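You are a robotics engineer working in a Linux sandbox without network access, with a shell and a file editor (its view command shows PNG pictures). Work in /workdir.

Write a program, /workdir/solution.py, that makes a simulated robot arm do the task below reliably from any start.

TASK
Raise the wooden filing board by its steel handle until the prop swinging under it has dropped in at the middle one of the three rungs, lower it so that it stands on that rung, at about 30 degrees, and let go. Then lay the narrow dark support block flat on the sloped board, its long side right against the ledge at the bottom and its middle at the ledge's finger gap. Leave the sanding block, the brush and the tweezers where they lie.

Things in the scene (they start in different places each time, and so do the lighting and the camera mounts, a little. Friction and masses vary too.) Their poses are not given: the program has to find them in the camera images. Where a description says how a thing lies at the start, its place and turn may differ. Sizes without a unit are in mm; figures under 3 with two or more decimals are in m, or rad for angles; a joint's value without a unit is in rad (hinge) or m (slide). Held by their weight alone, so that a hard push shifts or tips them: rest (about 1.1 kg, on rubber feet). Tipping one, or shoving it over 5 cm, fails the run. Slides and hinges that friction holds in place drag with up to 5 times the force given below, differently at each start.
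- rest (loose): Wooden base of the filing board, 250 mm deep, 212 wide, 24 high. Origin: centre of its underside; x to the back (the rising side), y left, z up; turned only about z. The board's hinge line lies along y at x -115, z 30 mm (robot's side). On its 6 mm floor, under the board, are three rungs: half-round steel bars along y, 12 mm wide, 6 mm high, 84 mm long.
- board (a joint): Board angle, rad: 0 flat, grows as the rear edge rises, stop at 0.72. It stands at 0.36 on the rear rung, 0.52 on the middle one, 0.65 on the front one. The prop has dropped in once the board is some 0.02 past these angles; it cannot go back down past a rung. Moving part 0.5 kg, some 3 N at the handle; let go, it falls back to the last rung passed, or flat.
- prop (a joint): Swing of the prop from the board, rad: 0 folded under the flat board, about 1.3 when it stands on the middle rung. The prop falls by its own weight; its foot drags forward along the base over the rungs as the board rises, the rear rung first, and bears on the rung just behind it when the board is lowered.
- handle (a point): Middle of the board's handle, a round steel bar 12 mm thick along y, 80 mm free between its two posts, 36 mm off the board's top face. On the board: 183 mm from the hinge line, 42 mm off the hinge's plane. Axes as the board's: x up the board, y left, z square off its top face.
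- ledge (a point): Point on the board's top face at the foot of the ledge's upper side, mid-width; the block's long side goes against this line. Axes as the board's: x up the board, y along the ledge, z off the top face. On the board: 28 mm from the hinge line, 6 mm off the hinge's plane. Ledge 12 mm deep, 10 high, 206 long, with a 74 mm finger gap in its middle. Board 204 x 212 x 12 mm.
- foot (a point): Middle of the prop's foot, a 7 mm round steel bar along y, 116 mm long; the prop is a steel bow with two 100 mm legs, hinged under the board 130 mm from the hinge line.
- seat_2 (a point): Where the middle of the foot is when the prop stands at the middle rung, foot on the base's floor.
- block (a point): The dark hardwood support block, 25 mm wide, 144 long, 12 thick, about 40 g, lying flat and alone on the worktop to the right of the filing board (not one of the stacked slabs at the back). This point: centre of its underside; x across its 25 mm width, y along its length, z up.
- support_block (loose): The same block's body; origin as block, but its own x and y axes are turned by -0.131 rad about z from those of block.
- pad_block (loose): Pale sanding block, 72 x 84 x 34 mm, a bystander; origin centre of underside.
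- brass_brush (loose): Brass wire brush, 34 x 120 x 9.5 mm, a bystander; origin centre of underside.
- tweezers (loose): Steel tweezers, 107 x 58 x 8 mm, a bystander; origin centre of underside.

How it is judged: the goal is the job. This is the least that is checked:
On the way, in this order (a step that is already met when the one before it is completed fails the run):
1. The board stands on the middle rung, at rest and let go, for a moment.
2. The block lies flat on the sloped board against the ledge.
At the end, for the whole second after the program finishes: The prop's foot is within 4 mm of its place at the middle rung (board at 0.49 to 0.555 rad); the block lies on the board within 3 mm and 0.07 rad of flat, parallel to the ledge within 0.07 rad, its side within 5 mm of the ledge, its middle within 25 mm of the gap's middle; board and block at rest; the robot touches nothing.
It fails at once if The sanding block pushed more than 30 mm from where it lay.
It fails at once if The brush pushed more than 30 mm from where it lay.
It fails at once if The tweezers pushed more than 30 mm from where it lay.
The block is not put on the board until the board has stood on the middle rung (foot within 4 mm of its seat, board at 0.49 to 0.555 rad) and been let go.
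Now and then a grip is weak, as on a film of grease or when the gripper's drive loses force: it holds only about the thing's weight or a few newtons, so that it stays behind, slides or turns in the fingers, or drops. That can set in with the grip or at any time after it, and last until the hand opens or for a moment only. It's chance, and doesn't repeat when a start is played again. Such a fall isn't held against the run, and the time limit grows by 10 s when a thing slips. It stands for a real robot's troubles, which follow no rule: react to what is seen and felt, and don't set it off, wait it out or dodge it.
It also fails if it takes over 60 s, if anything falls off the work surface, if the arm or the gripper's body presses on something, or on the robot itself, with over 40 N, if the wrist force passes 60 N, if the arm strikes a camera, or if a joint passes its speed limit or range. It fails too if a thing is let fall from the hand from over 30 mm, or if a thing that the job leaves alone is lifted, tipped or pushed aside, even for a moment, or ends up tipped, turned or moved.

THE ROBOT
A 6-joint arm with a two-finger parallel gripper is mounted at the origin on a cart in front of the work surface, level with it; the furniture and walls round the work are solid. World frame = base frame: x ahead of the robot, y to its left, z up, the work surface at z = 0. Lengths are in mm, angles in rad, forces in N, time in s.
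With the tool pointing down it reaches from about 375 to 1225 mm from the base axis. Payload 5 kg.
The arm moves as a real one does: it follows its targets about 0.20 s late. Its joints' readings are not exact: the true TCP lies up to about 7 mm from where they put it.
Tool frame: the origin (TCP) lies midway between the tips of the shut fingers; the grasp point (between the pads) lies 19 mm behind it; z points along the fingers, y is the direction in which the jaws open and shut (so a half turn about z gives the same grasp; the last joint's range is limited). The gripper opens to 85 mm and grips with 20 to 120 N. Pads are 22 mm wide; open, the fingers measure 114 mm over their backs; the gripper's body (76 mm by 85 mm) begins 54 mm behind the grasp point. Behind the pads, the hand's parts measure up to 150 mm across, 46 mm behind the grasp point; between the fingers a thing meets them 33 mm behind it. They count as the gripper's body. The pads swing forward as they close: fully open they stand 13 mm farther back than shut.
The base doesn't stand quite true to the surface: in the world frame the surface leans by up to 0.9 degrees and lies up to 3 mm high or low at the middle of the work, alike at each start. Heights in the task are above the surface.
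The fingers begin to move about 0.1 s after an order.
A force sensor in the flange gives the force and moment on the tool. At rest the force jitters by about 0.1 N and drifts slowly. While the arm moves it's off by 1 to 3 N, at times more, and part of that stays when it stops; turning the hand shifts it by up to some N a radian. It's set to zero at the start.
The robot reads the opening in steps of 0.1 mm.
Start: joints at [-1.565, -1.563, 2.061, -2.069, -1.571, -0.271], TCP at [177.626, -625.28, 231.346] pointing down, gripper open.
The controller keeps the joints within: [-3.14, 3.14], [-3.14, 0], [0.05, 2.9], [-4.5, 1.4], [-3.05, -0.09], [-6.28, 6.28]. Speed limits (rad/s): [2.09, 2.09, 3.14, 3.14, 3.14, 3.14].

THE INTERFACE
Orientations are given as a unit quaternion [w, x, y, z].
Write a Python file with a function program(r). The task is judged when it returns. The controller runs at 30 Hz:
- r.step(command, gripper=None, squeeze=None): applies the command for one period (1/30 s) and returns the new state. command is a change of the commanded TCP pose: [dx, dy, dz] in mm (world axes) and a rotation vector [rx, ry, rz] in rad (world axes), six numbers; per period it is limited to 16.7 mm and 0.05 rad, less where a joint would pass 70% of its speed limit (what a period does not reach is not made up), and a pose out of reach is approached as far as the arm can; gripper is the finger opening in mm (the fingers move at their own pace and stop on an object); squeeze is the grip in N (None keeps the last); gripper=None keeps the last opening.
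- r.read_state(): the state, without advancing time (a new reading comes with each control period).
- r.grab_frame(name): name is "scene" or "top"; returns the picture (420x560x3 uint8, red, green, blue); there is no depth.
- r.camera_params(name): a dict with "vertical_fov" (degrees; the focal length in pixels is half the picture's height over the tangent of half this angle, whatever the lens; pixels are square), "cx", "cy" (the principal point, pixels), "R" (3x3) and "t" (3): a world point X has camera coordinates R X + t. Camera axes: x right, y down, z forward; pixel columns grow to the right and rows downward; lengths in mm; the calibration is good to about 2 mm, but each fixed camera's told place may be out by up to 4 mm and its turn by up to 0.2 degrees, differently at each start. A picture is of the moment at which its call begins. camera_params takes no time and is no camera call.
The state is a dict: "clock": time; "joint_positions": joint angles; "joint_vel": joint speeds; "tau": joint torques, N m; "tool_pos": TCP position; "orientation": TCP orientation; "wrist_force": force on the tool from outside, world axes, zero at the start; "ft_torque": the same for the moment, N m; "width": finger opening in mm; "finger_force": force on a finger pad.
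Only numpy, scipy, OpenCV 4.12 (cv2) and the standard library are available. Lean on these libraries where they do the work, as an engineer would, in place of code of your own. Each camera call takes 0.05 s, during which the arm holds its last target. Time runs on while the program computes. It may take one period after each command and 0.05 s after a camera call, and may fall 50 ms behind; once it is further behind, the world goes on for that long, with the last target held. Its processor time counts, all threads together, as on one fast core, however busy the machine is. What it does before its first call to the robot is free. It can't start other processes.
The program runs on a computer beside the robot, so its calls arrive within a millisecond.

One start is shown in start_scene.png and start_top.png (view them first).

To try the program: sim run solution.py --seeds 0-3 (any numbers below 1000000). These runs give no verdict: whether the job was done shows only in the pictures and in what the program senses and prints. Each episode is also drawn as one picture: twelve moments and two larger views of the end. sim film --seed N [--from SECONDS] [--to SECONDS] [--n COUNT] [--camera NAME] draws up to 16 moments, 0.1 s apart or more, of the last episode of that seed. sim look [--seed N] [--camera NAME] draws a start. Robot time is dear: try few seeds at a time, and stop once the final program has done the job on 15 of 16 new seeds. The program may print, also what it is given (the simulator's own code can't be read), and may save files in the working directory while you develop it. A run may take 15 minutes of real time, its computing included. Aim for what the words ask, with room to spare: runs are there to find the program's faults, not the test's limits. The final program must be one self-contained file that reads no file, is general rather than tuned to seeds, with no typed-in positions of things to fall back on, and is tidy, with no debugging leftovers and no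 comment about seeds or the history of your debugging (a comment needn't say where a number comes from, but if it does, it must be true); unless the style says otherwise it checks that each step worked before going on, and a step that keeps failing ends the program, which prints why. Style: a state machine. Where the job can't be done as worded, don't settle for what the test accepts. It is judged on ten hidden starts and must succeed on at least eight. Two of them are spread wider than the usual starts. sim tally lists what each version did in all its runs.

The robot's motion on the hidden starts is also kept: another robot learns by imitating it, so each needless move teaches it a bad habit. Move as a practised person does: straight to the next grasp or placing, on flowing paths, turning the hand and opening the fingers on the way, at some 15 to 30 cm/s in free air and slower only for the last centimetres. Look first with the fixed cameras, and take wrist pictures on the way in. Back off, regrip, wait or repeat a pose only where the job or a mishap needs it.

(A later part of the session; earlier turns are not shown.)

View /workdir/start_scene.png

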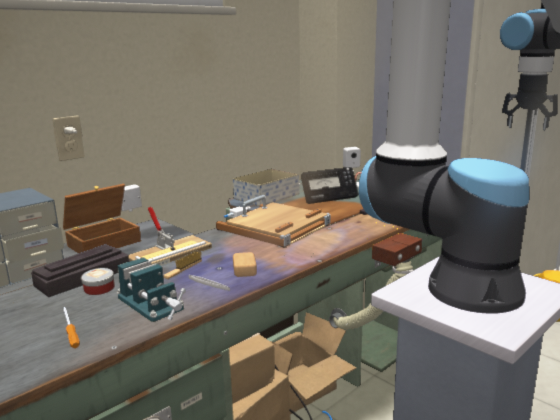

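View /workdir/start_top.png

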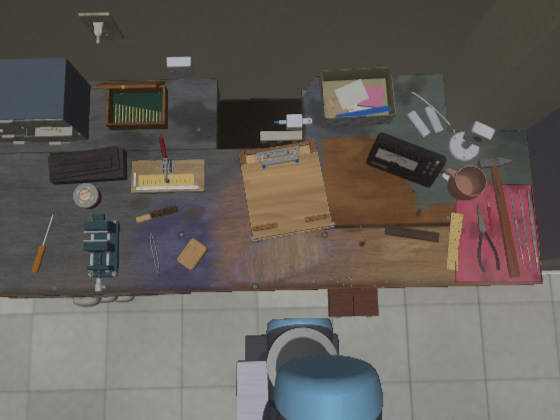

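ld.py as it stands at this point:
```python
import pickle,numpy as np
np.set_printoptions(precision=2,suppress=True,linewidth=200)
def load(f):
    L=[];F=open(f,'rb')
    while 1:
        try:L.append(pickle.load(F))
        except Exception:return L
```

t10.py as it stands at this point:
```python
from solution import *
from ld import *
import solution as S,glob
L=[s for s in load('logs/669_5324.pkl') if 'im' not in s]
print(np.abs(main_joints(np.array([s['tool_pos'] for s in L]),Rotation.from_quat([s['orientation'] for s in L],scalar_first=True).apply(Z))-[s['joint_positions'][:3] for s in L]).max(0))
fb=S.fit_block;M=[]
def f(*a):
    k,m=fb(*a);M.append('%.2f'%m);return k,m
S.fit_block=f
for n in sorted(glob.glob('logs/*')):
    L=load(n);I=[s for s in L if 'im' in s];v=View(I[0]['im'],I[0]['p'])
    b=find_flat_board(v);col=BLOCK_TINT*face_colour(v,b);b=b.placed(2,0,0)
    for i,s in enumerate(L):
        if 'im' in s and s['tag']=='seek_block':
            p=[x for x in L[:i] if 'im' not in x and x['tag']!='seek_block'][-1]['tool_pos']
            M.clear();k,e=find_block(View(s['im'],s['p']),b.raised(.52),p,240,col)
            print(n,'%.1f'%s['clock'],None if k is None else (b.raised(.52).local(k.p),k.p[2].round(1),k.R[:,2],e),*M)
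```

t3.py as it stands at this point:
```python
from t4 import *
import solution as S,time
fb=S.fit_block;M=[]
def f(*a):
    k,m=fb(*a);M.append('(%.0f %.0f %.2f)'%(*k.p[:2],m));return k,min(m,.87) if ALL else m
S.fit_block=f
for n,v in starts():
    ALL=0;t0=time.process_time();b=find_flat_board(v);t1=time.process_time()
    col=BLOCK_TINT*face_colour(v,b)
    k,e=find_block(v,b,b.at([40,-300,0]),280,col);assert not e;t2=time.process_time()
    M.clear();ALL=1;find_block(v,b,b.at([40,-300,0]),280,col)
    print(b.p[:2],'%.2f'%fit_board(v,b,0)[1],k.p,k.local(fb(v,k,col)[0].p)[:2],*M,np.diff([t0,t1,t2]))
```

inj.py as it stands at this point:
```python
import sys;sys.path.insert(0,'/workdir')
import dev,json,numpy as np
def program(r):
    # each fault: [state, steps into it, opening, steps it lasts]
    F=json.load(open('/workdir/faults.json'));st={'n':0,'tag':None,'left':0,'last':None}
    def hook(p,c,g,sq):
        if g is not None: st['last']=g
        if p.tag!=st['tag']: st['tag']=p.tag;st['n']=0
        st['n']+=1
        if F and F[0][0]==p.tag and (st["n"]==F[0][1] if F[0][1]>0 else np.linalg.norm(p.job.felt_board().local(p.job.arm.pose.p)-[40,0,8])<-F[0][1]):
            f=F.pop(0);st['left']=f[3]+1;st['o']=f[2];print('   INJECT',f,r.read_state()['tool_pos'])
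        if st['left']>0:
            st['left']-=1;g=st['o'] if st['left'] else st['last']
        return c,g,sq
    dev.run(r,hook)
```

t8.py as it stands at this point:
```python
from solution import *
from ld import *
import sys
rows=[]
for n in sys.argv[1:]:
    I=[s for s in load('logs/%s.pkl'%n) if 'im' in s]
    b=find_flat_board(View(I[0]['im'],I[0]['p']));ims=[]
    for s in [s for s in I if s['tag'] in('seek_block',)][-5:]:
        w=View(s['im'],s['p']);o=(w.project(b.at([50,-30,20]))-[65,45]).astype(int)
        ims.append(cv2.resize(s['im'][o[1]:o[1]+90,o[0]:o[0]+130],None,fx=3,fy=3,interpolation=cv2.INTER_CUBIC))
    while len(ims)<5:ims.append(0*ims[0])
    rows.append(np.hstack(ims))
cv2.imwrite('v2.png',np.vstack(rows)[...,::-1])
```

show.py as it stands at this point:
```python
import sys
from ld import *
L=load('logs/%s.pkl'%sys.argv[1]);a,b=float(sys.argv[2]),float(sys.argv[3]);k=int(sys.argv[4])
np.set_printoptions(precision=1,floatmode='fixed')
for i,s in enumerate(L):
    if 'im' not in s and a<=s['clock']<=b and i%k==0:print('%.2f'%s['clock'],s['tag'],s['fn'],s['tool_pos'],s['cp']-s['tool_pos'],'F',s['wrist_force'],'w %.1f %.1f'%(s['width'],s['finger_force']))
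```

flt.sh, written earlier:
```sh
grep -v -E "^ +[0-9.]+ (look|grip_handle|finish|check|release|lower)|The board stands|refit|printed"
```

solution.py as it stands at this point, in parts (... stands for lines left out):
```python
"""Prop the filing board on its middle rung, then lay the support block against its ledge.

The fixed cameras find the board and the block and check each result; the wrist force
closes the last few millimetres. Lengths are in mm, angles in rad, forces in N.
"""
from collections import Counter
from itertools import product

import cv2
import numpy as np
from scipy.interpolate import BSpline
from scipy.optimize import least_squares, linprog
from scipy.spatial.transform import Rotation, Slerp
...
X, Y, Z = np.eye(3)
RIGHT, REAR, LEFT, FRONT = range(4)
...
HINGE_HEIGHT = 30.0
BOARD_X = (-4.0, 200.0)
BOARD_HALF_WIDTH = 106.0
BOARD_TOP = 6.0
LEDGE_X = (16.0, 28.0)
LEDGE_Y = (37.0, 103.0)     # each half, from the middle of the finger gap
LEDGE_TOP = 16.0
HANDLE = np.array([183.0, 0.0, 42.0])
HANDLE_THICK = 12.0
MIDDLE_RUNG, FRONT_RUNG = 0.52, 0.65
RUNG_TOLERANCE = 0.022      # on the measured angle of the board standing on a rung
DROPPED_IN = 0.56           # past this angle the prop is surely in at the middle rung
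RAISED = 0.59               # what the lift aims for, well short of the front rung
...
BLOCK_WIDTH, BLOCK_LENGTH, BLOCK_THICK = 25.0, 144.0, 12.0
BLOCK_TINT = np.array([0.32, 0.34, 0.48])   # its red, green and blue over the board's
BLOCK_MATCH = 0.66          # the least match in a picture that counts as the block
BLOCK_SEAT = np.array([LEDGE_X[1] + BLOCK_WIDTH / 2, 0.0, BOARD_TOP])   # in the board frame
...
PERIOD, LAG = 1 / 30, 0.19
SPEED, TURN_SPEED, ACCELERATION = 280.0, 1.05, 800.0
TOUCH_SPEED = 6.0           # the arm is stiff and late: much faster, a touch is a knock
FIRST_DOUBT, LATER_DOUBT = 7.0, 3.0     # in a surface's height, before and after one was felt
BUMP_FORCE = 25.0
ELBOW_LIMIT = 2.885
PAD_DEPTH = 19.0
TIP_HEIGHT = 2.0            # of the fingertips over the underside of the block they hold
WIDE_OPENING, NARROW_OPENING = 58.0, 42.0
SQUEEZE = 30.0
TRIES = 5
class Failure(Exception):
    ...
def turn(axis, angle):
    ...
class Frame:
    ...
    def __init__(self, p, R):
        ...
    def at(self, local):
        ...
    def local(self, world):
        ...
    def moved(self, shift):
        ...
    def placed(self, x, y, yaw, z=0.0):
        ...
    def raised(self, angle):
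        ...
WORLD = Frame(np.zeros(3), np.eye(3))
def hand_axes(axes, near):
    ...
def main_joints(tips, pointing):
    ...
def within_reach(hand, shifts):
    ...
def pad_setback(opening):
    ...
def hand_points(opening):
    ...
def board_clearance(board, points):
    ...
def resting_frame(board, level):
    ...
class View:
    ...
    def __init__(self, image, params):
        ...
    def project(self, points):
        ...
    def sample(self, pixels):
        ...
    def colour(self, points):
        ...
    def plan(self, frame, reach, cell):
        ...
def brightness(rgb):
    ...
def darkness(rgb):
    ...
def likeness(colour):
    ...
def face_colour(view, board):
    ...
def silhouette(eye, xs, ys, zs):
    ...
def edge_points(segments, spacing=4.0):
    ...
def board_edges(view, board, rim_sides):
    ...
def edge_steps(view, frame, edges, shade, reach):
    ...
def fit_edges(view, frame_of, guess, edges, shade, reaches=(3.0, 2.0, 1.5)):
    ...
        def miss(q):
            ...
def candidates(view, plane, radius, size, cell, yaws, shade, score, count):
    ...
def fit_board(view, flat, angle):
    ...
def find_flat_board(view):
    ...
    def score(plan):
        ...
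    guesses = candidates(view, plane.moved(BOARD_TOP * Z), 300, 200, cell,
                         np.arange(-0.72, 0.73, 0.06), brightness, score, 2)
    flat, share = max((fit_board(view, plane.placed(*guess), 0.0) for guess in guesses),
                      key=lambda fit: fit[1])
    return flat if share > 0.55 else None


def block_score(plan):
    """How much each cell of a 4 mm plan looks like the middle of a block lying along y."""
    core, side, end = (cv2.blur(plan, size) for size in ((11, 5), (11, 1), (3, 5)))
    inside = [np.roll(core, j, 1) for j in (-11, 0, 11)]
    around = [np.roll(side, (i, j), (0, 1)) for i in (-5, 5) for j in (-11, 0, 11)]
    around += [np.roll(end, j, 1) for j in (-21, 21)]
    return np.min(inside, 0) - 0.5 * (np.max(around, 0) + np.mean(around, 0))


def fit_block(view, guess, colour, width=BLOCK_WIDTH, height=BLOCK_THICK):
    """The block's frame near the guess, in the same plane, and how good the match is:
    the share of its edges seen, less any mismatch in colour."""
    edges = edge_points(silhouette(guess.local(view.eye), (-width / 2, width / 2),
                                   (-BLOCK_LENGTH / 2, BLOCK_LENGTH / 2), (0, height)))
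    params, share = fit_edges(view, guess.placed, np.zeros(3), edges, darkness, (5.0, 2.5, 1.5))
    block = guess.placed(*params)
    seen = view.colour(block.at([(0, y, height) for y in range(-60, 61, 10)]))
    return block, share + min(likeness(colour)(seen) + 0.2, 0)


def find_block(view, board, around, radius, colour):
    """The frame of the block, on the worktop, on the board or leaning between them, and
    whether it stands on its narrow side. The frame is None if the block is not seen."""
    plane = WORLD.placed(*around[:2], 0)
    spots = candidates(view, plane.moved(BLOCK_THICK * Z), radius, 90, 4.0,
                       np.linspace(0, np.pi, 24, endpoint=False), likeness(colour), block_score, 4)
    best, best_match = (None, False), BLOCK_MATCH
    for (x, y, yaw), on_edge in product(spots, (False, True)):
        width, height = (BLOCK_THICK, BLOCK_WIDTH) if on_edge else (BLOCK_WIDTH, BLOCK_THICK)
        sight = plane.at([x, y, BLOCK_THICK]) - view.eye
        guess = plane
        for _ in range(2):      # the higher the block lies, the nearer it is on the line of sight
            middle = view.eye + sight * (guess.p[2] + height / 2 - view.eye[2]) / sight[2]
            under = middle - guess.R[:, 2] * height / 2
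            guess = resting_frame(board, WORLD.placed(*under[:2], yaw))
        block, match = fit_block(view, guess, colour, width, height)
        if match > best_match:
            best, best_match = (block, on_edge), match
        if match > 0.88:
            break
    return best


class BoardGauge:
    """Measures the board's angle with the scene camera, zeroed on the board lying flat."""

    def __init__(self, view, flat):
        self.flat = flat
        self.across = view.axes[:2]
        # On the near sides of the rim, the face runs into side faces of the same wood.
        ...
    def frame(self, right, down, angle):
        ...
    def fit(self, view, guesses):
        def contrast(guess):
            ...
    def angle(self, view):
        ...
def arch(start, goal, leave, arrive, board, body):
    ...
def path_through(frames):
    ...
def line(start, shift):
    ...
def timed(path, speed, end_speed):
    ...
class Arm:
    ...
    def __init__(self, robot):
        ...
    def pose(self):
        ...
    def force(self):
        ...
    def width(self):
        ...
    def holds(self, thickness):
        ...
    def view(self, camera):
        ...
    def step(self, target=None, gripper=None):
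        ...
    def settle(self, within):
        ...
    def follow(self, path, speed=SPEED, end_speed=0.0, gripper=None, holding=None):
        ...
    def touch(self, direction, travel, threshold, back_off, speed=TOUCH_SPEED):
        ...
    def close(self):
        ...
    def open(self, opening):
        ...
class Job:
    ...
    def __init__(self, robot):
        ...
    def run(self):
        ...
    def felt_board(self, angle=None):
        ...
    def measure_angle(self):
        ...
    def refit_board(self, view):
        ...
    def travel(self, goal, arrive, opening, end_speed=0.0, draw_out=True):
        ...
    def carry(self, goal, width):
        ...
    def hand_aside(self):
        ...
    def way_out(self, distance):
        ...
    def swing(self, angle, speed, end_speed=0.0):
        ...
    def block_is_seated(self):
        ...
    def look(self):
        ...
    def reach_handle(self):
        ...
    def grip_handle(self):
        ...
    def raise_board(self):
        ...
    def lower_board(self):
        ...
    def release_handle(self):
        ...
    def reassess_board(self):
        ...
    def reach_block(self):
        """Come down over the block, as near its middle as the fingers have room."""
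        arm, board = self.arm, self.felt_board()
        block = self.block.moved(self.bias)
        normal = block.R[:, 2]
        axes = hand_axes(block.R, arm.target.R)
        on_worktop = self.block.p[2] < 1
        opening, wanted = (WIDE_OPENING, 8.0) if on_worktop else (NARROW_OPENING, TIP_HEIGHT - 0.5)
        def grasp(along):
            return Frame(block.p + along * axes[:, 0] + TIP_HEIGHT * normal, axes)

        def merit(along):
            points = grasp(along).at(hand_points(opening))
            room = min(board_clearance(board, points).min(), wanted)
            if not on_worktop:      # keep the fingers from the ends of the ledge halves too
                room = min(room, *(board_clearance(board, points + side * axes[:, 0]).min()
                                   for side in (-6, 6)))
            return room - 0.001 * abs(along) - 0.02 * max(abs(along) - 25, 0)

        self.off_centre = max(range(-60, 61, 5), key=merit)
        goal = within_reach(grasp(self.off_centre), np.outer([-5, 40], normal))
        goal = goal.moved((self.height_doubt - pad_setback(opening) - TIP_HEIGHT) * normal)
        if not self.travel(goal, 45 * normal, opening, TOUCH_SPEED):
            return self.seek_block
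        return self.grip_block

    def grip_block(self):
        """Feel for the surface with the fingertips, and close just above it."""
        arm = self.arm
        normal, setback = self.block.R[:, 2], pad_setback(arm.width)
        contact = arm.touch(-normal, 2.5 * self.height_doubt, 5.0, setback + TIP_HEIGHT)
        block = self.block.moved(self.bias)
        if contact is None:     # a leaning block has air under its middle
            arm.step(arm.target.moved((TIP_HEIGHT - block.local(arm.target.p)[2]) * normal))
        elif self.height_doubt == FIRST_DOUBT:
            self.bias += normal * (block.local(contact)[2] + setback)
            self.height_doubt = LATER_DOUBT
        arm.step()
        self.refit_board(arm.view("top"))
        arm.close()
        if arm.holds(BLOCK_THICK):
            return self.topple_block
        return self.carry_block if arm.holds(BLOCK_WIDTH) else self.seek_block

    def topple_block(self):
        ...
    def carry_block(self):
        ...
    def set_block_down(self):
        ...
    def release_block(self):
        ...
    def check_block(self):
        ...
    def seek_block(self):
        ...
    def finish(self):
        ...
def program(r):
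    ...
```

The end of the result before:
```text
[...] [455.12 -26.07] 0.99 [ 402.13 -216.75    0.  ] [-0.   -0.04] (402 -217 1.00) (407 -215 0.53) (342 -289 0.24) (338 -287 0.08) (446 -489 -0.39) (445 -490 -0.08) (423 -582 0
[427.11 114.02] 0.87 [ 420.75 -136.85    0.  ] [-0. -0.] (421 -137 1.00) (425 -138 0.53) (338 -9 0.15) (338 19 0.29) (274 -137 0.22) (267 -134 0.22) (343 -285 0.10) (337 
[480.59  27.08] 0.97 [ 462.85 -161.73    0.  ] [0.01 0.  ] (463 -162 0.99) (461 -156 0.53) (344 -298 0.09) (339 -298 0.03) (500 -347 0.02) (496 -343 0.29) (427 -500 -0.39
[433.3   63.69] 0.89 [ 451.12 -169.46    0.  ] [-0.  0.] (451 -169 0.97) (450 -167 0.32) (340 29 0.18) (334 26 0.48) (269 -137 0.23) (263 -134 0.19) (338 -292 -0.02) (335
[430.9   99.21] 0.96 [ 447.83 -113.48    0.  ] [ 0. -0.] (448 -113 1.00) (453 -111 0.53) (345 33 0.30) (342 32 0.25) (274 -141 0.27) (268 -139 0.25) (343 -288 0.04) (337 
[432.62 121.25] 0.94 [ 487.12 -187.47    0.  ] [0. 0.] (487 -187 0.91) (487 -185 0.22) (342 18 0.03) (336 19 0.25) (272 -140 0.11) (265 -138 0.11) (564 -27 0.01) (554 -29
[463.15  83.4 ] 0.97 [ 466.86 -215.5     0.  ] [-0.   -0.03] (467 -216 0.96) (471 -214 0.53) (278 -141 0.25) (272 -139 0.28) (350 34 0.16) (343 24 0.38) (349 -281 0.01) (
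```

```bash
cd /workdir; python3 - <<'E'
s=open('solution.py').read()
s=s.replace("""        if match > best_match:
            best, best_match = (block, on_edge), match""","""        match -= 0.06 * on_edge     # seams and edges of the bench are narrow and dark too
        if match > best_match:
            best, best_match = (block, on_edge), match""")
open('solution.py','w').write(s)
E
cat > t11.py <<'E'
from solution import *
from ld import *
import solution as S
L=load('logs/597_5433.pkl');I=[s for s in L if 'im' in s];v=View(I[0]['im'],I[0]['p'])
b=find_flat_board(v);col=BLOCK_TINT*face_colour(v,b);b=b.placed(2,0,0).raised(.52)
s=[s for s in I if s['tag']=='seek_block'][-1];w=View(s['im'],s['p'])
fb=S.fit_block
def f(v,g,*a):
    k,m=fb(v,g,*a);print(g.p,g.R[:,1],k.p,a[1:],'%.2f'%m);return k,m
S.fit_block=f
find_block(w,b,np.array([473,-60,0]),240,col)
cv2.imwrite('v.png',w.plan(WORLD.placed(473,-60,0,12),150,.4)[::-1,::-1,::-1].astype(np.uint8))
E
python3 t11.py
```

View /workdir/v.png

```text
[343.26  25.62   0.  ] [-0.13 -0.99  0.  ] [342.11  33.3    0.  ] (25.0, 12.0) 0.06
[343.06  25.7    0.  ] [-0.13 -0.99  0.  ] [335.85  25.84   0.  ] (12.0, 25.0) 0.25
[ 272.87 -148.84    0.  ] [0. 1. 0.] [ 271.63 -140.2     0.  ] (25.0, 12.0) 0.10
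[ 273.01 -147.93    0.  ] [0. 1. 0.] [ 265.65 -147.94    0.  ] (12.0, 25.0) 0.08
[567.27 -31.93   0.  ] [-0.99 -0.13  0.  ] [563.76 -29.04   0.  ] (25.0, 12.0) 0.10
[565.99 -31.58   0.  ] [-0.99 -0.13  0.  ] [565.96 -28.24   0.  ] (12.0, 25.0) 0.56
[343.89 122.8    0.  ] [-0.13 -0.99  0.  ] [342.91 122.81   0.  ] (25.0, 12.0) 0.04
[343.69 122.41   0.  ] [-0.13 -0.99  0.  ] [336.35 122.55   0.  ] (12.0, 25.0) 0.21
```

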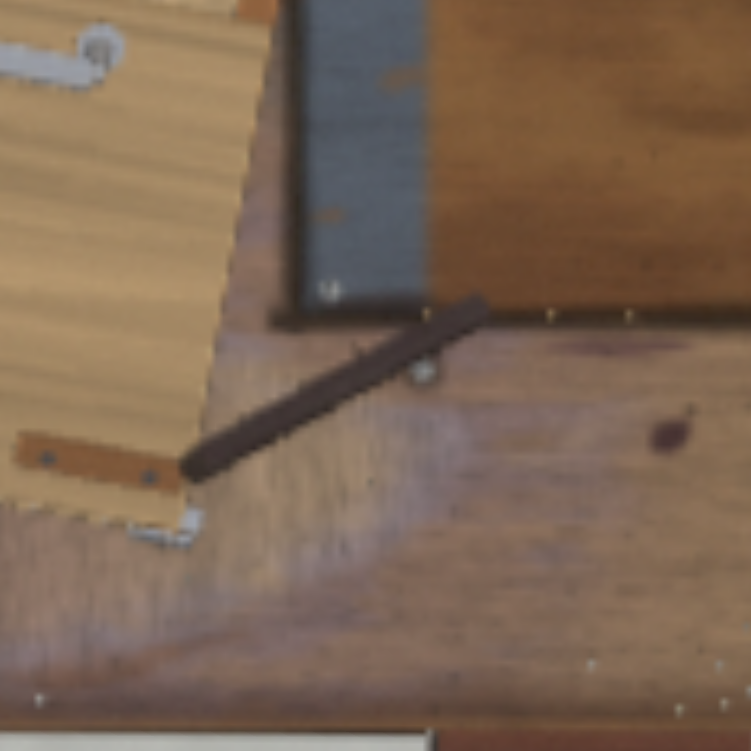

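```bash
cd /workdir; python3 - <<'E'
s=open('solution.py').read()
def R(a,b):
    global s
    assert s.count(a)==1,a
    s=s.replace(a,b)
def B(a,b,new):
    global s
    i=s.index(a);j=s.index(b,i);s=s[:i]+new+s[j:]
B("def block_score(","def fit_block",'''def block_score(plan, width):
    """How much each cell of a 4 mm plan looks like the middle of a block lying along y."""
    cells = 2 * int(width / 10) + 1
    core, side, end = (cv2.blur(plan, size) for size in ((11, cells), (11, 1), (3, cells)))
    inside = [np.roll(core, j, 1) for j in (-11, 0, 11)]
    around = [np.roll(side, (i, j), (0, 1)) for i in (-cells, cells) for j in (-11, 0, 11)]
    around += [np.roll(end, j, 1) for j in (-21, 21)]
    return np.min(inside, 0) - 0.5 * (np.max(around, 0) + np.mean(around, 0))


''')
B("def find_block(","class BoardGauge",'''def resting_on_sight_line(view, board, seen, yaw, height):
    """How a block lies that shows at the point `seen`: the higher, the nearer the camera."""
    sight, block = seen - view.eye, WORLD
    for _ in range(2):
        middle = view.eye + sight * (block.p[2] + height / 2 - view.eye[2]) / sight[2]
        under = middle - block.R[:, 2] * height / 2
        block = resting_frame(board, WORLD.placed(*under[:2], yaw))
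    return block


def find_block(view, board, around, radius, colour):
    """The frame of the block, on the worktop, on the board or leaning between them, and
    whether it stands on its narrow side. The frame is None if the block is not seen."""
    plane = WORLD.placed(*around[:2], 0, BLOCK_THICK)
    best, best_match = (None, False), BLOCK_MATCH
    for on_edge in (False, True):
        width, height = (BLOCK_THICK, BLOCK_WIDTH) if on_edge else (BLOCK_WIDTH, BLOCK_THICK)
        for x, y, yaw in candidates(view, plane, radius, 90, 4.0, np.arange(0, np.pi, np.pi / 32),
                                    likeness(colour), partial(block_score, width=width), 4):
            guess = resting_on_sight_line(view, board, plane.at([x, y, 0]), yaw, height)
            block, match = fit_block(view, guess, colour, width, height)
            match -= 0.06 * on_edge     # seams and edges of the bench are narrow and dark too
            if match > 0.85:
                return block, on_edge
            if match > best_match:
                best, best_match = (block, on_edge), match
    return best


''')
R("from itertools","from functools import partial\nfrom itertools")
open('solution.py','w').write(s)
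E
python3 t11.py | tail -4; python3 t10.py | sed 's/np.float64//;s/array//g'; sed -i 's/min(m,.87)/min(m,.84)/' t3.py; python3 t3.py | awk '{print substr($0,1,75), $(NF-1),$NF}' | head -20
```

```text
[463.99 -31.09  34.52] [-0.44  0.83  0.33] [472.29 -38.77  34.09] (12.0, 25.0) -0.10
[564.9  -27.97   0.  ] [-1.  0.  0.] [565.79 -28.22   0.  ] (12.0, 25.0) 0.54
[708.85 -31.97   0.  ] [-1.  0.  0.] [707.69 -27.31   0.  ] (12.0, 25.0) 0.53
[ 269.01 -147.93    0.  ] [0. 1. 0.] [ 265.5  -137.78    0.  ] (12.0, 25.0) 0.09
[0. 0. 0.]
logs/281_5455.pkl 13.8 (([ 32.61, -67.64,   6.  ]), (51.4), ([-0.49,  0.06,  0.87]), True) 0.54 -0.34 -0.03 0.11 0.60 0.82 0.58 0.27
logs/281_5455.pkl 15.1 (([ 33.1 , -67.46,   6.  ]), (51.7), ([-0.49,  0.06,  0.87]), True) 0.37 0.14 0.28 -0.22 0.94
logs/281_5455.pkl 17.9 (([ 33.1 , -67.66,   6.  ]), (51.7), ([-0.49,  0.06,  0.87]), True) 0.50 0.11 0.13 0.09 0.96
logs/324_5306.pkl 16.3 (([ 45.4 , -16.76,   6.  ]), (57.8), ([-0.49,  0.05,  0.87]), False) 0.88
logs/424_5573.pkl 15.1 None 0.49 0.36 0.32 0.27 0.50 0.47 0.52 0.51
logs/424_5573.pkl 16.5 (([ 39.29, -14.53,   6.  ]), (54.7), ([-0.49,  0.09,  0.87]), False) 0.83 0.37 0.43 0.34 0.67 0.49 0.53 0.55
logs/424_5573.pkl 19.5 (([ 39.31, -14.51,   6.  ]), (54.7), ([-0.49,  0.09,  0.87]), False) 0.88
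logs/430_5399.pkl 13.0 (([  78.37, -212.76,  -79.44]), (0.0), ([0., 0., 1.]), False) 0.49 0.79 -0.04 -0.01 0.25 0.50 0.46 0.16
logs/510_5563.pkl 14.6 None 0.02 0.20 -0.18 -0.05 0.40 0.23 0.43 0.35
logs/510_5563.pkl 15.9 (([ -24.06, -188.23,  -20.79]), (0.0), ([0., 0., 1.]), False) 0.80 -0.02 0.01 0.10 0.50 -0.32 0.35 0.12
logs/568_5465.pkl 13.0 None 0.13 0.33 0.53 0.62 0.27 0.31 0.32 0.14
logs/568_5465.pkl 14.3 (([   3.54, -173.71,  -36.6 ]), (0.0), ([0., 0., 1.]), False) 0.89
logs/568_5465.pkl 17.7 None 0.25 0.20 0.04 0.53 0.23 0.46 0.25 0.29
logs/568_5465.pkl 19.0 (([   7.71, -175.16,  -38.98]), (0.0), ([0., 0., 1.]), False) 0.89
logs/586_5599.pkl 18.7 None 0.02 0.53 0.16 -0.03 0.17 0.29 0.40 0.24
logs/586_5599.pkl 20.7 (([  30.09, -222.03,  -51.8 ]), (0.0), ([0., 0., 1.]), False) 0.96
logs/586_5599.pkl 24.5 None 0.23 -0.00 0.13 0.55 0.29 0.47 0.23 0.18
logs/586_5599.pkl 26.6 (([  28.14, -219.54,  -50.68]), (0.0), ([0., 0., 1.]), False) 0.96
logs/597_5433.pkl 14.9 None 0.39 0.32 -0.21 0.19 0.58 0.50 0.60 0.49
logs/597_5433.pkl 16.1 None 0.06 -0.09 0.46 -0.18 0.54 0.24 0.56 0.18
logs/597_5433.pkl 18.8 None 0.06 -0.08 0.05 0.30 0.50 0.54 0.54 0.21
logs/669_5324.pkl 14.4 (([ 40.93, -82.18,   6.  ]), (55.5), ([-0.49,  0.05,  0.87]), False) 0.78 0.13 0.13 0.13 0.26 0.28 0.29 0.26
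[430.9   99.21] 0.96 [ 447.83 -113.49    0.  ] [0.   0.01] (448 -113 1.00)  [0.13 0.12]
[434.5   63.76] 0.99 [ 479.32 -264.21    0.  ] [-0.    0.02] (479 -264 0.97 [0.13 0.15]
[447.19 117.53] 0.94 [ 450.59 -203.09    0.  ] [ 0. -0.] (451 -203 1.00) (3 [0.17 0.24]
[455.12 -26.07] 0.99 [ 402.13 -216.75    0.  ] [-0.   -0.04] (402 -217 1.00 [0.14 0.22]
[433.3   63.69] 0.89 [ 451.12 -169.46    0.  ] [0.   0.01] (451 -169 0.97)  [0.22 0.25]
[458.04  21.88] 0.98 [ 405.03 -297.61    0.  ] [ 0.   -0.01] (405 -298 1.00 [0.17 0.17]
[418.69  37.58] 0.94 [ 403.05 -274.77    0.  ] [-0. -0.] (403 -275 1.00) (2 [0.13 0.21]
[433.56  95.65] 0.92 [ 506.16 -319.68    0.  ] [ 0.   -0.01] (506 -320 0.97 [0.17 0.16]
[480.59  27.08] 0.97 [ 462.83 -161.73    0.  ] [ 0.01 -0.02] (463 -162 0.99 [0.15 0.18]
[477.48  32.88] 0.97 [ 505.73 -297.1     0.  ] [-0. -0.] (506 -297 0.91) (3 0.1 ]
[444.28  67.51] 0.97 [ 526.56 -238.6     0.  ] [-0.01 -0.03] (527 -239 0.93 [0.12 0.14]
[436.58 116.29] 0.95 [ 466.68 -205.14    0.  ] [-0.01  0.1 ] (467 -205 0.96 [0.08 0.11]
[463.15  83.4 ] 0.97 [ 466.86 -215.5     0.  ] [-0.   -0.03] (467 -216 0.96 0.1 ]
[433.41 120.98] 0.96 [ 430.87 -224.82    0.  ] [ 0.   -0.02] (431 -225 0.99 0.1 ]
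[426.27  71.63] 0.92 [ 517.03 -148.39    0.  ] [ 0.   -0.02] (517 -148 0.95 [0.14 0.17]
[459.22  71.51] 0.94 [ 424.33 -256.66    0.  ] [ 0. -0.] (424 -257 1.00) (3 [0.16 0.17]
[423.13  41.98] 0.96 [ 502.12 -317.08    0.  ] [-0.  0.] (502 -317 0.84) (3 [0.07 0.47]
[432.62 121.25] 0.94 [ 487.12 -187.46    0.  ] [0. 0.] (487 -187 0.91) (342 [0.07 0.09]
[450.53  98.91] 0.91 [ 399.5  -290.54    0.  ] [0.04 0.01] (399 -291 1.00)  0.1 ]
[427.11 114.02] 0.87 [ 420.75 -136.85    0.  ] [0. 0.] (421 -137 1.00) (343 [0.08 0.11]
```

```bash
cd /workdir; echo '[["carry_block",-150,27,3]]' > faults.json; sim run inj.py --seeds 12,13,17| sh flt.sh
```

```text
seed 12: stopped at 21.36 s: the arm or the gripper's body pressed on something with over 40 N (gripper body on support_block_c0) (21.36 s, 0.39 s of it while the program computed)
  peaks (forces smoothed over 0.04 s; joint_speed as a share of its limit): {'wrist_N': 35.75, 'joint_speed': 0.49}
    log 281_5455
    0.23 reach_handle
    4.78 raise_board
         measure_angle 0.5825005138833189
         touch after 2.5 at [578.605  97.615 140.178] bias [-3.839  0.506  0.   ]
         measure_angle 0.520146262963811
    7.68 reach_block
    9.55 grip_block
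         touch after 9.6 at [ 462.877 -204.677   -7.225] bias [-3.839  0.506  0.   ]
    11.93 carry_block
         hand_aside 0.0
       INJECT ['carry_block', -150, 27, 3] [464.857 -21.815 104.474]
    13.57 seek_block
         seat err [ -7.705 -70.624  -0.   ] skew 0.001
    14.13 reach_block
    15.03 grip_block
         touch after 3.9 at [451.704  43.429  46.636] bias [-3.839  0.506 -2.643]
    16.35 carry_block
         hand_aside 0.0
    17.58 seek_block
         seat err [-87.209 -64.939 -13.826] skew -0.078
    19.18 reach_block
    20.18 grip_block
         touch after 2.8 at [379.199  -3.273  -7.043] bias [-3.839  0.506 -2.643]
seed 13: ran (24.31 s, 0.19 s of it while the program computed)
  peaks (forces smoothed over 0.04 s; joint_speed as a share of its limit): {'wrist_N': 24.45, 'joint_speed': 0.49}
    log 669_5324
    0.15 reach_handle
    4.58 raise_board
         measure_angle 0.5878803170529834
         touch after 2.5 at [599.607  70.576 140.19 ] bias [-10.031   0.947   0.   ]
         measure_angle 0.5288731292225904
    7.52 reach_block
    9.35 grip_block
         touch after 9.4 at [ 456.85  -214.594   -7.032] bias [-10.031   0.947   0.   ]
    11.70 carry_block
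         hand_aside 0.0
       INJECT ['carry_block', -150, 27, 3] [472.508 -64.223  78.306]
    13.17 seek_block
         seat err [  0.236 -87.955   0.   ] skew 0.004
    14.56 reach_block
    15.49 grip_block
         touch after None at None bias [-10.031   0.947  -2.449]
    17.14 carry_block
         hand_aside -35.000000000000014
    19.11 set_block_down
         touch after 4.9 at [490.267  66.325  56.347] bias [-10.031   0.947  -2.449]
         touch after 6.8 at [484.117  66.812  53.437] bias [-10.031   0.947  -2.449]
         seat err [-1.031  0.008 -0.   ] skew 0.012
         measure_angle 0.5191777512404102
    DONE 22.2 bias [-10.031   0.947  -2.449]
seed 17: ran (42.58 s, 0.71 s of it while the program computed)
  peaks (forces smoothed over 0.04 s; joint_speed as a share of its limit): {'wrist_N': 20.76, 'joint_speed': 0.5}
    log 626_5273
    0.20 reach_handle
    4.50 raise_board
         measure_angle 0.589304229995064
         touch after 2.9 at [570.475  34.31  140.048] bias [0. 0. 0.]
         measure_angle 0.5272814287034192
    7.47 reach_block
    9.43 grip_block
         touch after 9.6 at [ 502.145 -317.126   -7.216] bias [0. 0. 0.]
    11.82 carry_block
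         hand_aside 0.0
       INJECT ['carry_block', -150, 27, 3] [474.238 -97.071 105.076]
    13.58 seek_block
         seat err [-11.359 -78.197  -0.   ] skew -0.102
    14.16 reach_block
    15.12 grip_block
         touch after 3.7 at [445.029 -37.343  45.024] bias [ 0.     0.    -2.634]
    16.48 topple_block
         hand_aside 0.0
         touch after 3.2 at [499.498  37.693  80.576] bias [ 0.     0.    -2.634]
    19.57 seek_block
         seat err [-16.527  -0.872   0.   ] skew -0.021
    20.89 reach_block
    21.99 grip_block
         touch after 1.3 at [444.216  39.342  44.504] bias [ 0.     0.    -2.634]
    22.98 topple_block
         hand_aside 0.0
         touch after 3.8 at [495.538  34.447  80.061] bias [ 0.     0.    -2.634]
    26.07 seek_block
         seat err [-15.353   0.126   0.   ] skew -0.000
    27.43 reach_block
    28.43 grip_block
         touch after 1.1 at [440.757  35.944  45.249] bias [ 0.     0.    -2.634]
    29.38 topple_block
         hand_aside 0.0
         touch after 4.2 at [492.245  34.428  79.717] bias [ 0.     0.    -2.634]
    32.55 seek_block
         seat err [-14.555  -0.034   0.   ] skew 0.001
    33.88 reach_block
    34.98 grip_block
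         touch after 1.6 at [438.217  35.83   45.266] bias [ 0.     0.    -2.634]
    35.99 topple_block
         hand_aside 0.0
         touch after 4.2 at [489.646  34.272  79.72 ] bias [ 0.     0.    -2.634]
    39.16 seek_block
         seat err [-14.48    8.269  -0.   ] skew -0.004
    FAIL the step 'reach_block' was tried 5 times in vain
seed 12 drawn, picture: /workdir/pics/film_46_12.png
seed 13 drawn, picture: /workdir/pics/film_46_13.png
seed 17 drawn, picture: /workdir/pics/film_46_17.png
3 run
```

```bash
cd /workdir; python3 t8.py 281_5455 626_5273; python3 show.py 281_5455 15.9 17.8 2;python3 show.py 626_5273 16 21 4; python3 - <<'E'
from ld import *
import cv2
ims=[]
for n in('281_5455','626_5273'):
    s=[s for s in load('logs/%s.pkl'%n) if 'im' in s and s['cam']=='scene'][-1]
    ims.append(cv2.resize(s['im'][160:280,200:400],None,fx=4,fy=4,interpolation=cv2.INTER_CUBIC))
cv2.imwrite('v.png',np.hstack(ims)[...,::-1])
E
sim film --seed 17 --from 19 --to 20.6 --n 16
```

View /workdir/v2.png

View /workdir/v.png

```text
15.93 grip_block touch [451.8  43.4  46.4] [-1.9  0.3  3.4] F [-15.7   2.2  19.5] w 42.0 12.6
16.08 grip_block close [450.5  43.6  48.7] [-0.6  0.1  1.1] F [-1.3  1.1  0.3] w 42.0 0.0
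16.15 grip_block close [450.2  43.6  49.3] [-0.3  0.0  0.5] F [-0.9  0.3  0.1] w 38.4 0.0
16.22 grip_block close [449.6  43.8  49.3] [ 0.3 -0.1  0.6] F [-2.9  0.5 -6.1] w 28.8 2.3
16.28 grip_block close [449.6  43.9  49.4] [ 0.3 -0.2  0.5] F [ 0.6  1.8 -8.1] w 22.8 32.5
16.35 grip_block close [449.6  43.9  49.4] [ 0.3 -0.2  0.4] F [ 1.2  1.2 -7.2] w 22.8 32.6
16.42 carry_block follow [449.5  43.9  49.5] [-1.5  0.1  3.6] F [ 1.2  1.3 -7.8] w 22.8 32.5
16.48 carry_block follow [449.2  43.9  50.0] [-2.9  0.3  6.3] F [ 1.5  1.8 -8.6] w 22.8 32.3
16.55 carry_block follow [448.2  44.0  51.7] [-3.8  0.4  7.9] F [ 1.5  1.5 -7.8] w 22.8 31.8
16.62 carry_block follow [446.8  44.2  54.1] [-5.7  0.7 11.3] F [ 1.2  1.9 -8.7] w 22.8 31.4
16.68 carry_block follow [445.0  44.4  57.2] [-8.4  1.1 16.0] F [ 3.0  0.7 -8.8] w 22.8 31.2
16.75 carry_block follow [442.4  44.7  62.0] [-10.9   1.6  20.5] F [ 1.8  1.9 -9.5] w 22.8 31.3
16.82 carry_block follow [438.9  45.2  68.4] [-12.7   1.9  23.6] F [ 0.7  0.9 -8.5] w 22.8 31.7
16.88 carry_block follow [434.6  45.8  76.2] [-13.8   2.2  25.3] F [ 0.6  0.6 -9.3] w 22.8 31.9
16.95 carry_block follow [429.9  46.5  84.9] [-14.5   2.5  26.4] F [ 1.7  1.1 -9.6] w 22.8 33.2
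17.02 carry_block follow [424.9  47.3  94.1] [-15.1   2.8  27.3] F [ 1.4  0.7 -8.8] w 22.8 34.0
17.08 carry_block follow [419.7  48.1 103.6] [-15.5   3.2  28.2] F [ 1.4 -0.3 -9.8] w 22.8 32.9
17.15 carry_block follow [414.4  49.1 113.4] [-15.4   3.7  28.2] F [  0.6  -1.1 -10.2] w 22.8 32.6
17.22 carry_block follow [409.0  50.2 123.3] [-14.3   4.0  26.7] F [ 0.7  1.4 -8.8] w 22.8 32.1
17.28 carry_block follow [403.8  51.5 133.0] [-12.3   4.5  23.9] F [ 1.3 -0.4 -9.1] w 22.8 31.1
17.35 carry_block follow [399.2  53.0 141.9] [-9.3  5.5 19.8] F [ 1.0  1.8 -7.6] w 22.6 25.9
17.42 carry_block follow [395.5  54.7 149.7] [-4.2  6.6 12.4] F [-1.7  0.2  1.2] w 15.8 0.0
17.48 carry_block follow [393.4  56.8 155.8] [-3.4  1.7  5.9] F [-1.7  0.3 -1.2] w 11.0 34.8
17.55 carry_block follow [392.0  58.2 159.1] [-0.5 -2.2 -2.2] F [-0.0  1.1 -0.4] w 11.0 34.6
17.62 seek_block open [391.4  58.0 159.8] [ 1.6 -2.9 -6.1] F [-0.8  0.4  0.1] w 11.0 34.7
17.68 seek_block open [391.7  57.0 158.0] [ 1.2 -1.9 -4.3] F [-0.8 -0.6 -0.2] w 11.0 34.7
17.75 seek_block open [392.2  56.2 156.0] [ 0.7 -1.1 -2.4] F [-1.9 -0.2 -0.8] w 19.3 0.0
16.14 grip_block close [443.8 -37.2  47.1] [-0.6  0.0  1.1] F [0.8 0.7 1.3] w 42.0 0.0
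16.27 grip_block close [443.3 -37.3  48.0] [-0.2  0.0  0.3] F [-7.3 -3.6 -3.1] w 28.8 4.9
16.41 grip_block close [442.9 -37.1  47.8] [ 0.3 -0.2  0.4] F [ 8.1  3.7 -3.4] w 11.6 31.7
16.54 topple_block follow [442.9 -37.0  47.9] [-1.4 -0.1  3.4] F [ 3.4  1.0 -5.0] w 11.5 32.0
16.68 topple_block follow [441.7 -36.9  50.0] [-3.5 -0.0  7.5] F [ 3.9  1.5 -5.3] w 11.5 31.9
16.81 topple_block follow [438.8 -36.8  55.1] [-7.1  0.2 14.2] F [ 2.7  2.2 -6.5] w 11.5 31.8
16.94 topple_block follow [433.5 -36.6  65.1] [-11.1   0.7  21.6] F [ 4.1  1.9 -5.9] w 11.5 32.6
17.07 topple_block follow [425.9 -36.5  80.5] [-13.1   1.4  24.4] F [-0.4  1.3 -0.1] w 11.5 34.0
17.21 topple_block follow [417.0 -36.0  98.2] [-14.2   2.2  26.6] F [ 0.4  1.8 -1.0] w 11.5 34.0
17.34 topple_block follow [407.3 -35.1 117.4] [-14.2   3.4  28.2] F [ 0.8 -0.4 -0.6] w 11.5 34.0
17.48 topple_block follow [397.9 -33.4 137.5] [-9.7  5.0 23.1] F [ 1.3 -0.5  0.6] w 11.5 34.0
17.61 topple_block follow [391.6 -30.2 154.1] [ 1.9  8.3 10.3] F [-1.3  0.3  1.8] w 11.5 34.0
17.74 topple_block follow [393.4 -24.7 161.6] [14.2 11.2 -4.5] F [1.2 0.8 1.8] w 11.5 34.0
17.88 topple_block follow [403.9 -17.3 158.6] [ 20.9  14.1 -10.9] F [-0.7  0.7  1.9] w 11.5 34.0
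18.01 topple_block follow [419.2  -8.5 151.1] [ 21.0  14.4 -11.8] F [2.3 0.0 0.1] w 11.5 34.0
18.14 topple_block follow [434.8   0.8 142.9] [ 19.8  13.6 -11.3] F [ 3.0 -0.8  0.9] w 11.5 34.0
18.27 topple_block follow [449.4   9.8 134.9] [ 19.6  13.2 -11.2] F [ 1.6 -0.0  0.5] w 11.5 34.0
18.41 topple_block follow [463.9  18.6 127.1] [ 20.8  13.5 -13.6] F [-0.6  0.9  0.5] w 11.5 34.0
18.54 topple_block follow [478.8  27.5 117.6] [ 16.0   9.7 -20.2] F [0.8 0.8 1.4] w 11.5 34.0
18.68 topple_block follow [490.4  33.9 103.9] [  7.0   3.9 -17.6] F [ 1.2 -0.7  2.3] w 11.5 34.0
18.81 topple_block touch [495.6  36.6  91.6] [ 2.4  1.1 -8.4] F [-0.3  0.4  0.2] w 11.5 34.0
18.94 topple_block touch [497.4  37.5  85.3] [ 1.0  0.3 -2.8] F [0.9 0.7 0.5] w 11.5 34.0
19.07 topple_block touch [498.1  37.7  83.1] [ 0.7  0.0 -1.3] F [1.0 0.3 0.2] w 11.5 34.0
19.21 topple_block touch [498.6  37.7  82.2] [ 0.6 -0.0 -1.0] F [0.9 0.7 0.7] w 11.5 34.0
19.34 topple_block touch [499.0  37.7  81.4] [ 0.6 -0.0 -1.0] F [0.7 0.8 0.2] w 11.5 34.0
19.48 topple_block touch [499.4  37.7  80.7] [ 0.6 -0.0 -1.0] F [-2.6  0.5  4.1] w 11.5 37.1
19.61 seek_block open [499.4  37.7  80.7] [-1.4  0.1  2.5] F [-2.0  1.0  3.9] w 11.5 36.9
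19.74 seek_block open [498.4  37.7  82.4] [-0.4  0.0  0.8] F [0.8 1.0 0.0] w 19.9 0.1
19.88 seek_block follow [498.1  37.8  83.0] [-0.6  0.0  0.8] F [ 0.4  0.2 -0.4] w 39.7 0.0
20.01 seek_block follow [497.6  37.8  83.6] [-4.4  0.2  5.1] F [ 0.3 -0.2 -1.1] w 42.0 0.1
20.14 seek_block follow [494.2  37.9  87.4] [-11.1   0.6  12.9] F [ 1.6  0.0 -1.0] w 42.0 0.1
20.27 seek_block follow [486.4  38.1  96.8] [-16.0   0.9  18.2] F [2.3 1.0 2.0] w 42.0 0.1
20.41 seek_block follow [475.5  38.5 109.9] [-13.2   0.9  14.6] F [ 1.6 -1.8  1.1] w 42.0 0.0
20.54 seek_block follow [466.3  39.0 120.5] [-7.2  0.5  7.5] F [ 1.2 -0.4  1.3] w 42.0 0.0
20.68 seek_block settle [461.2  39.4 126.1] [-2.5  0.2  2.4] F [0.8 0.9 0.8] w 42.0 0.0
20.93 reach_block follow [459.0  39.5 128.4] [-0.3  0.0  0.3] F [1.3 0.7 1.1] w 42.0 0.0
picture: /workdir/pics/part_3_17.png
```

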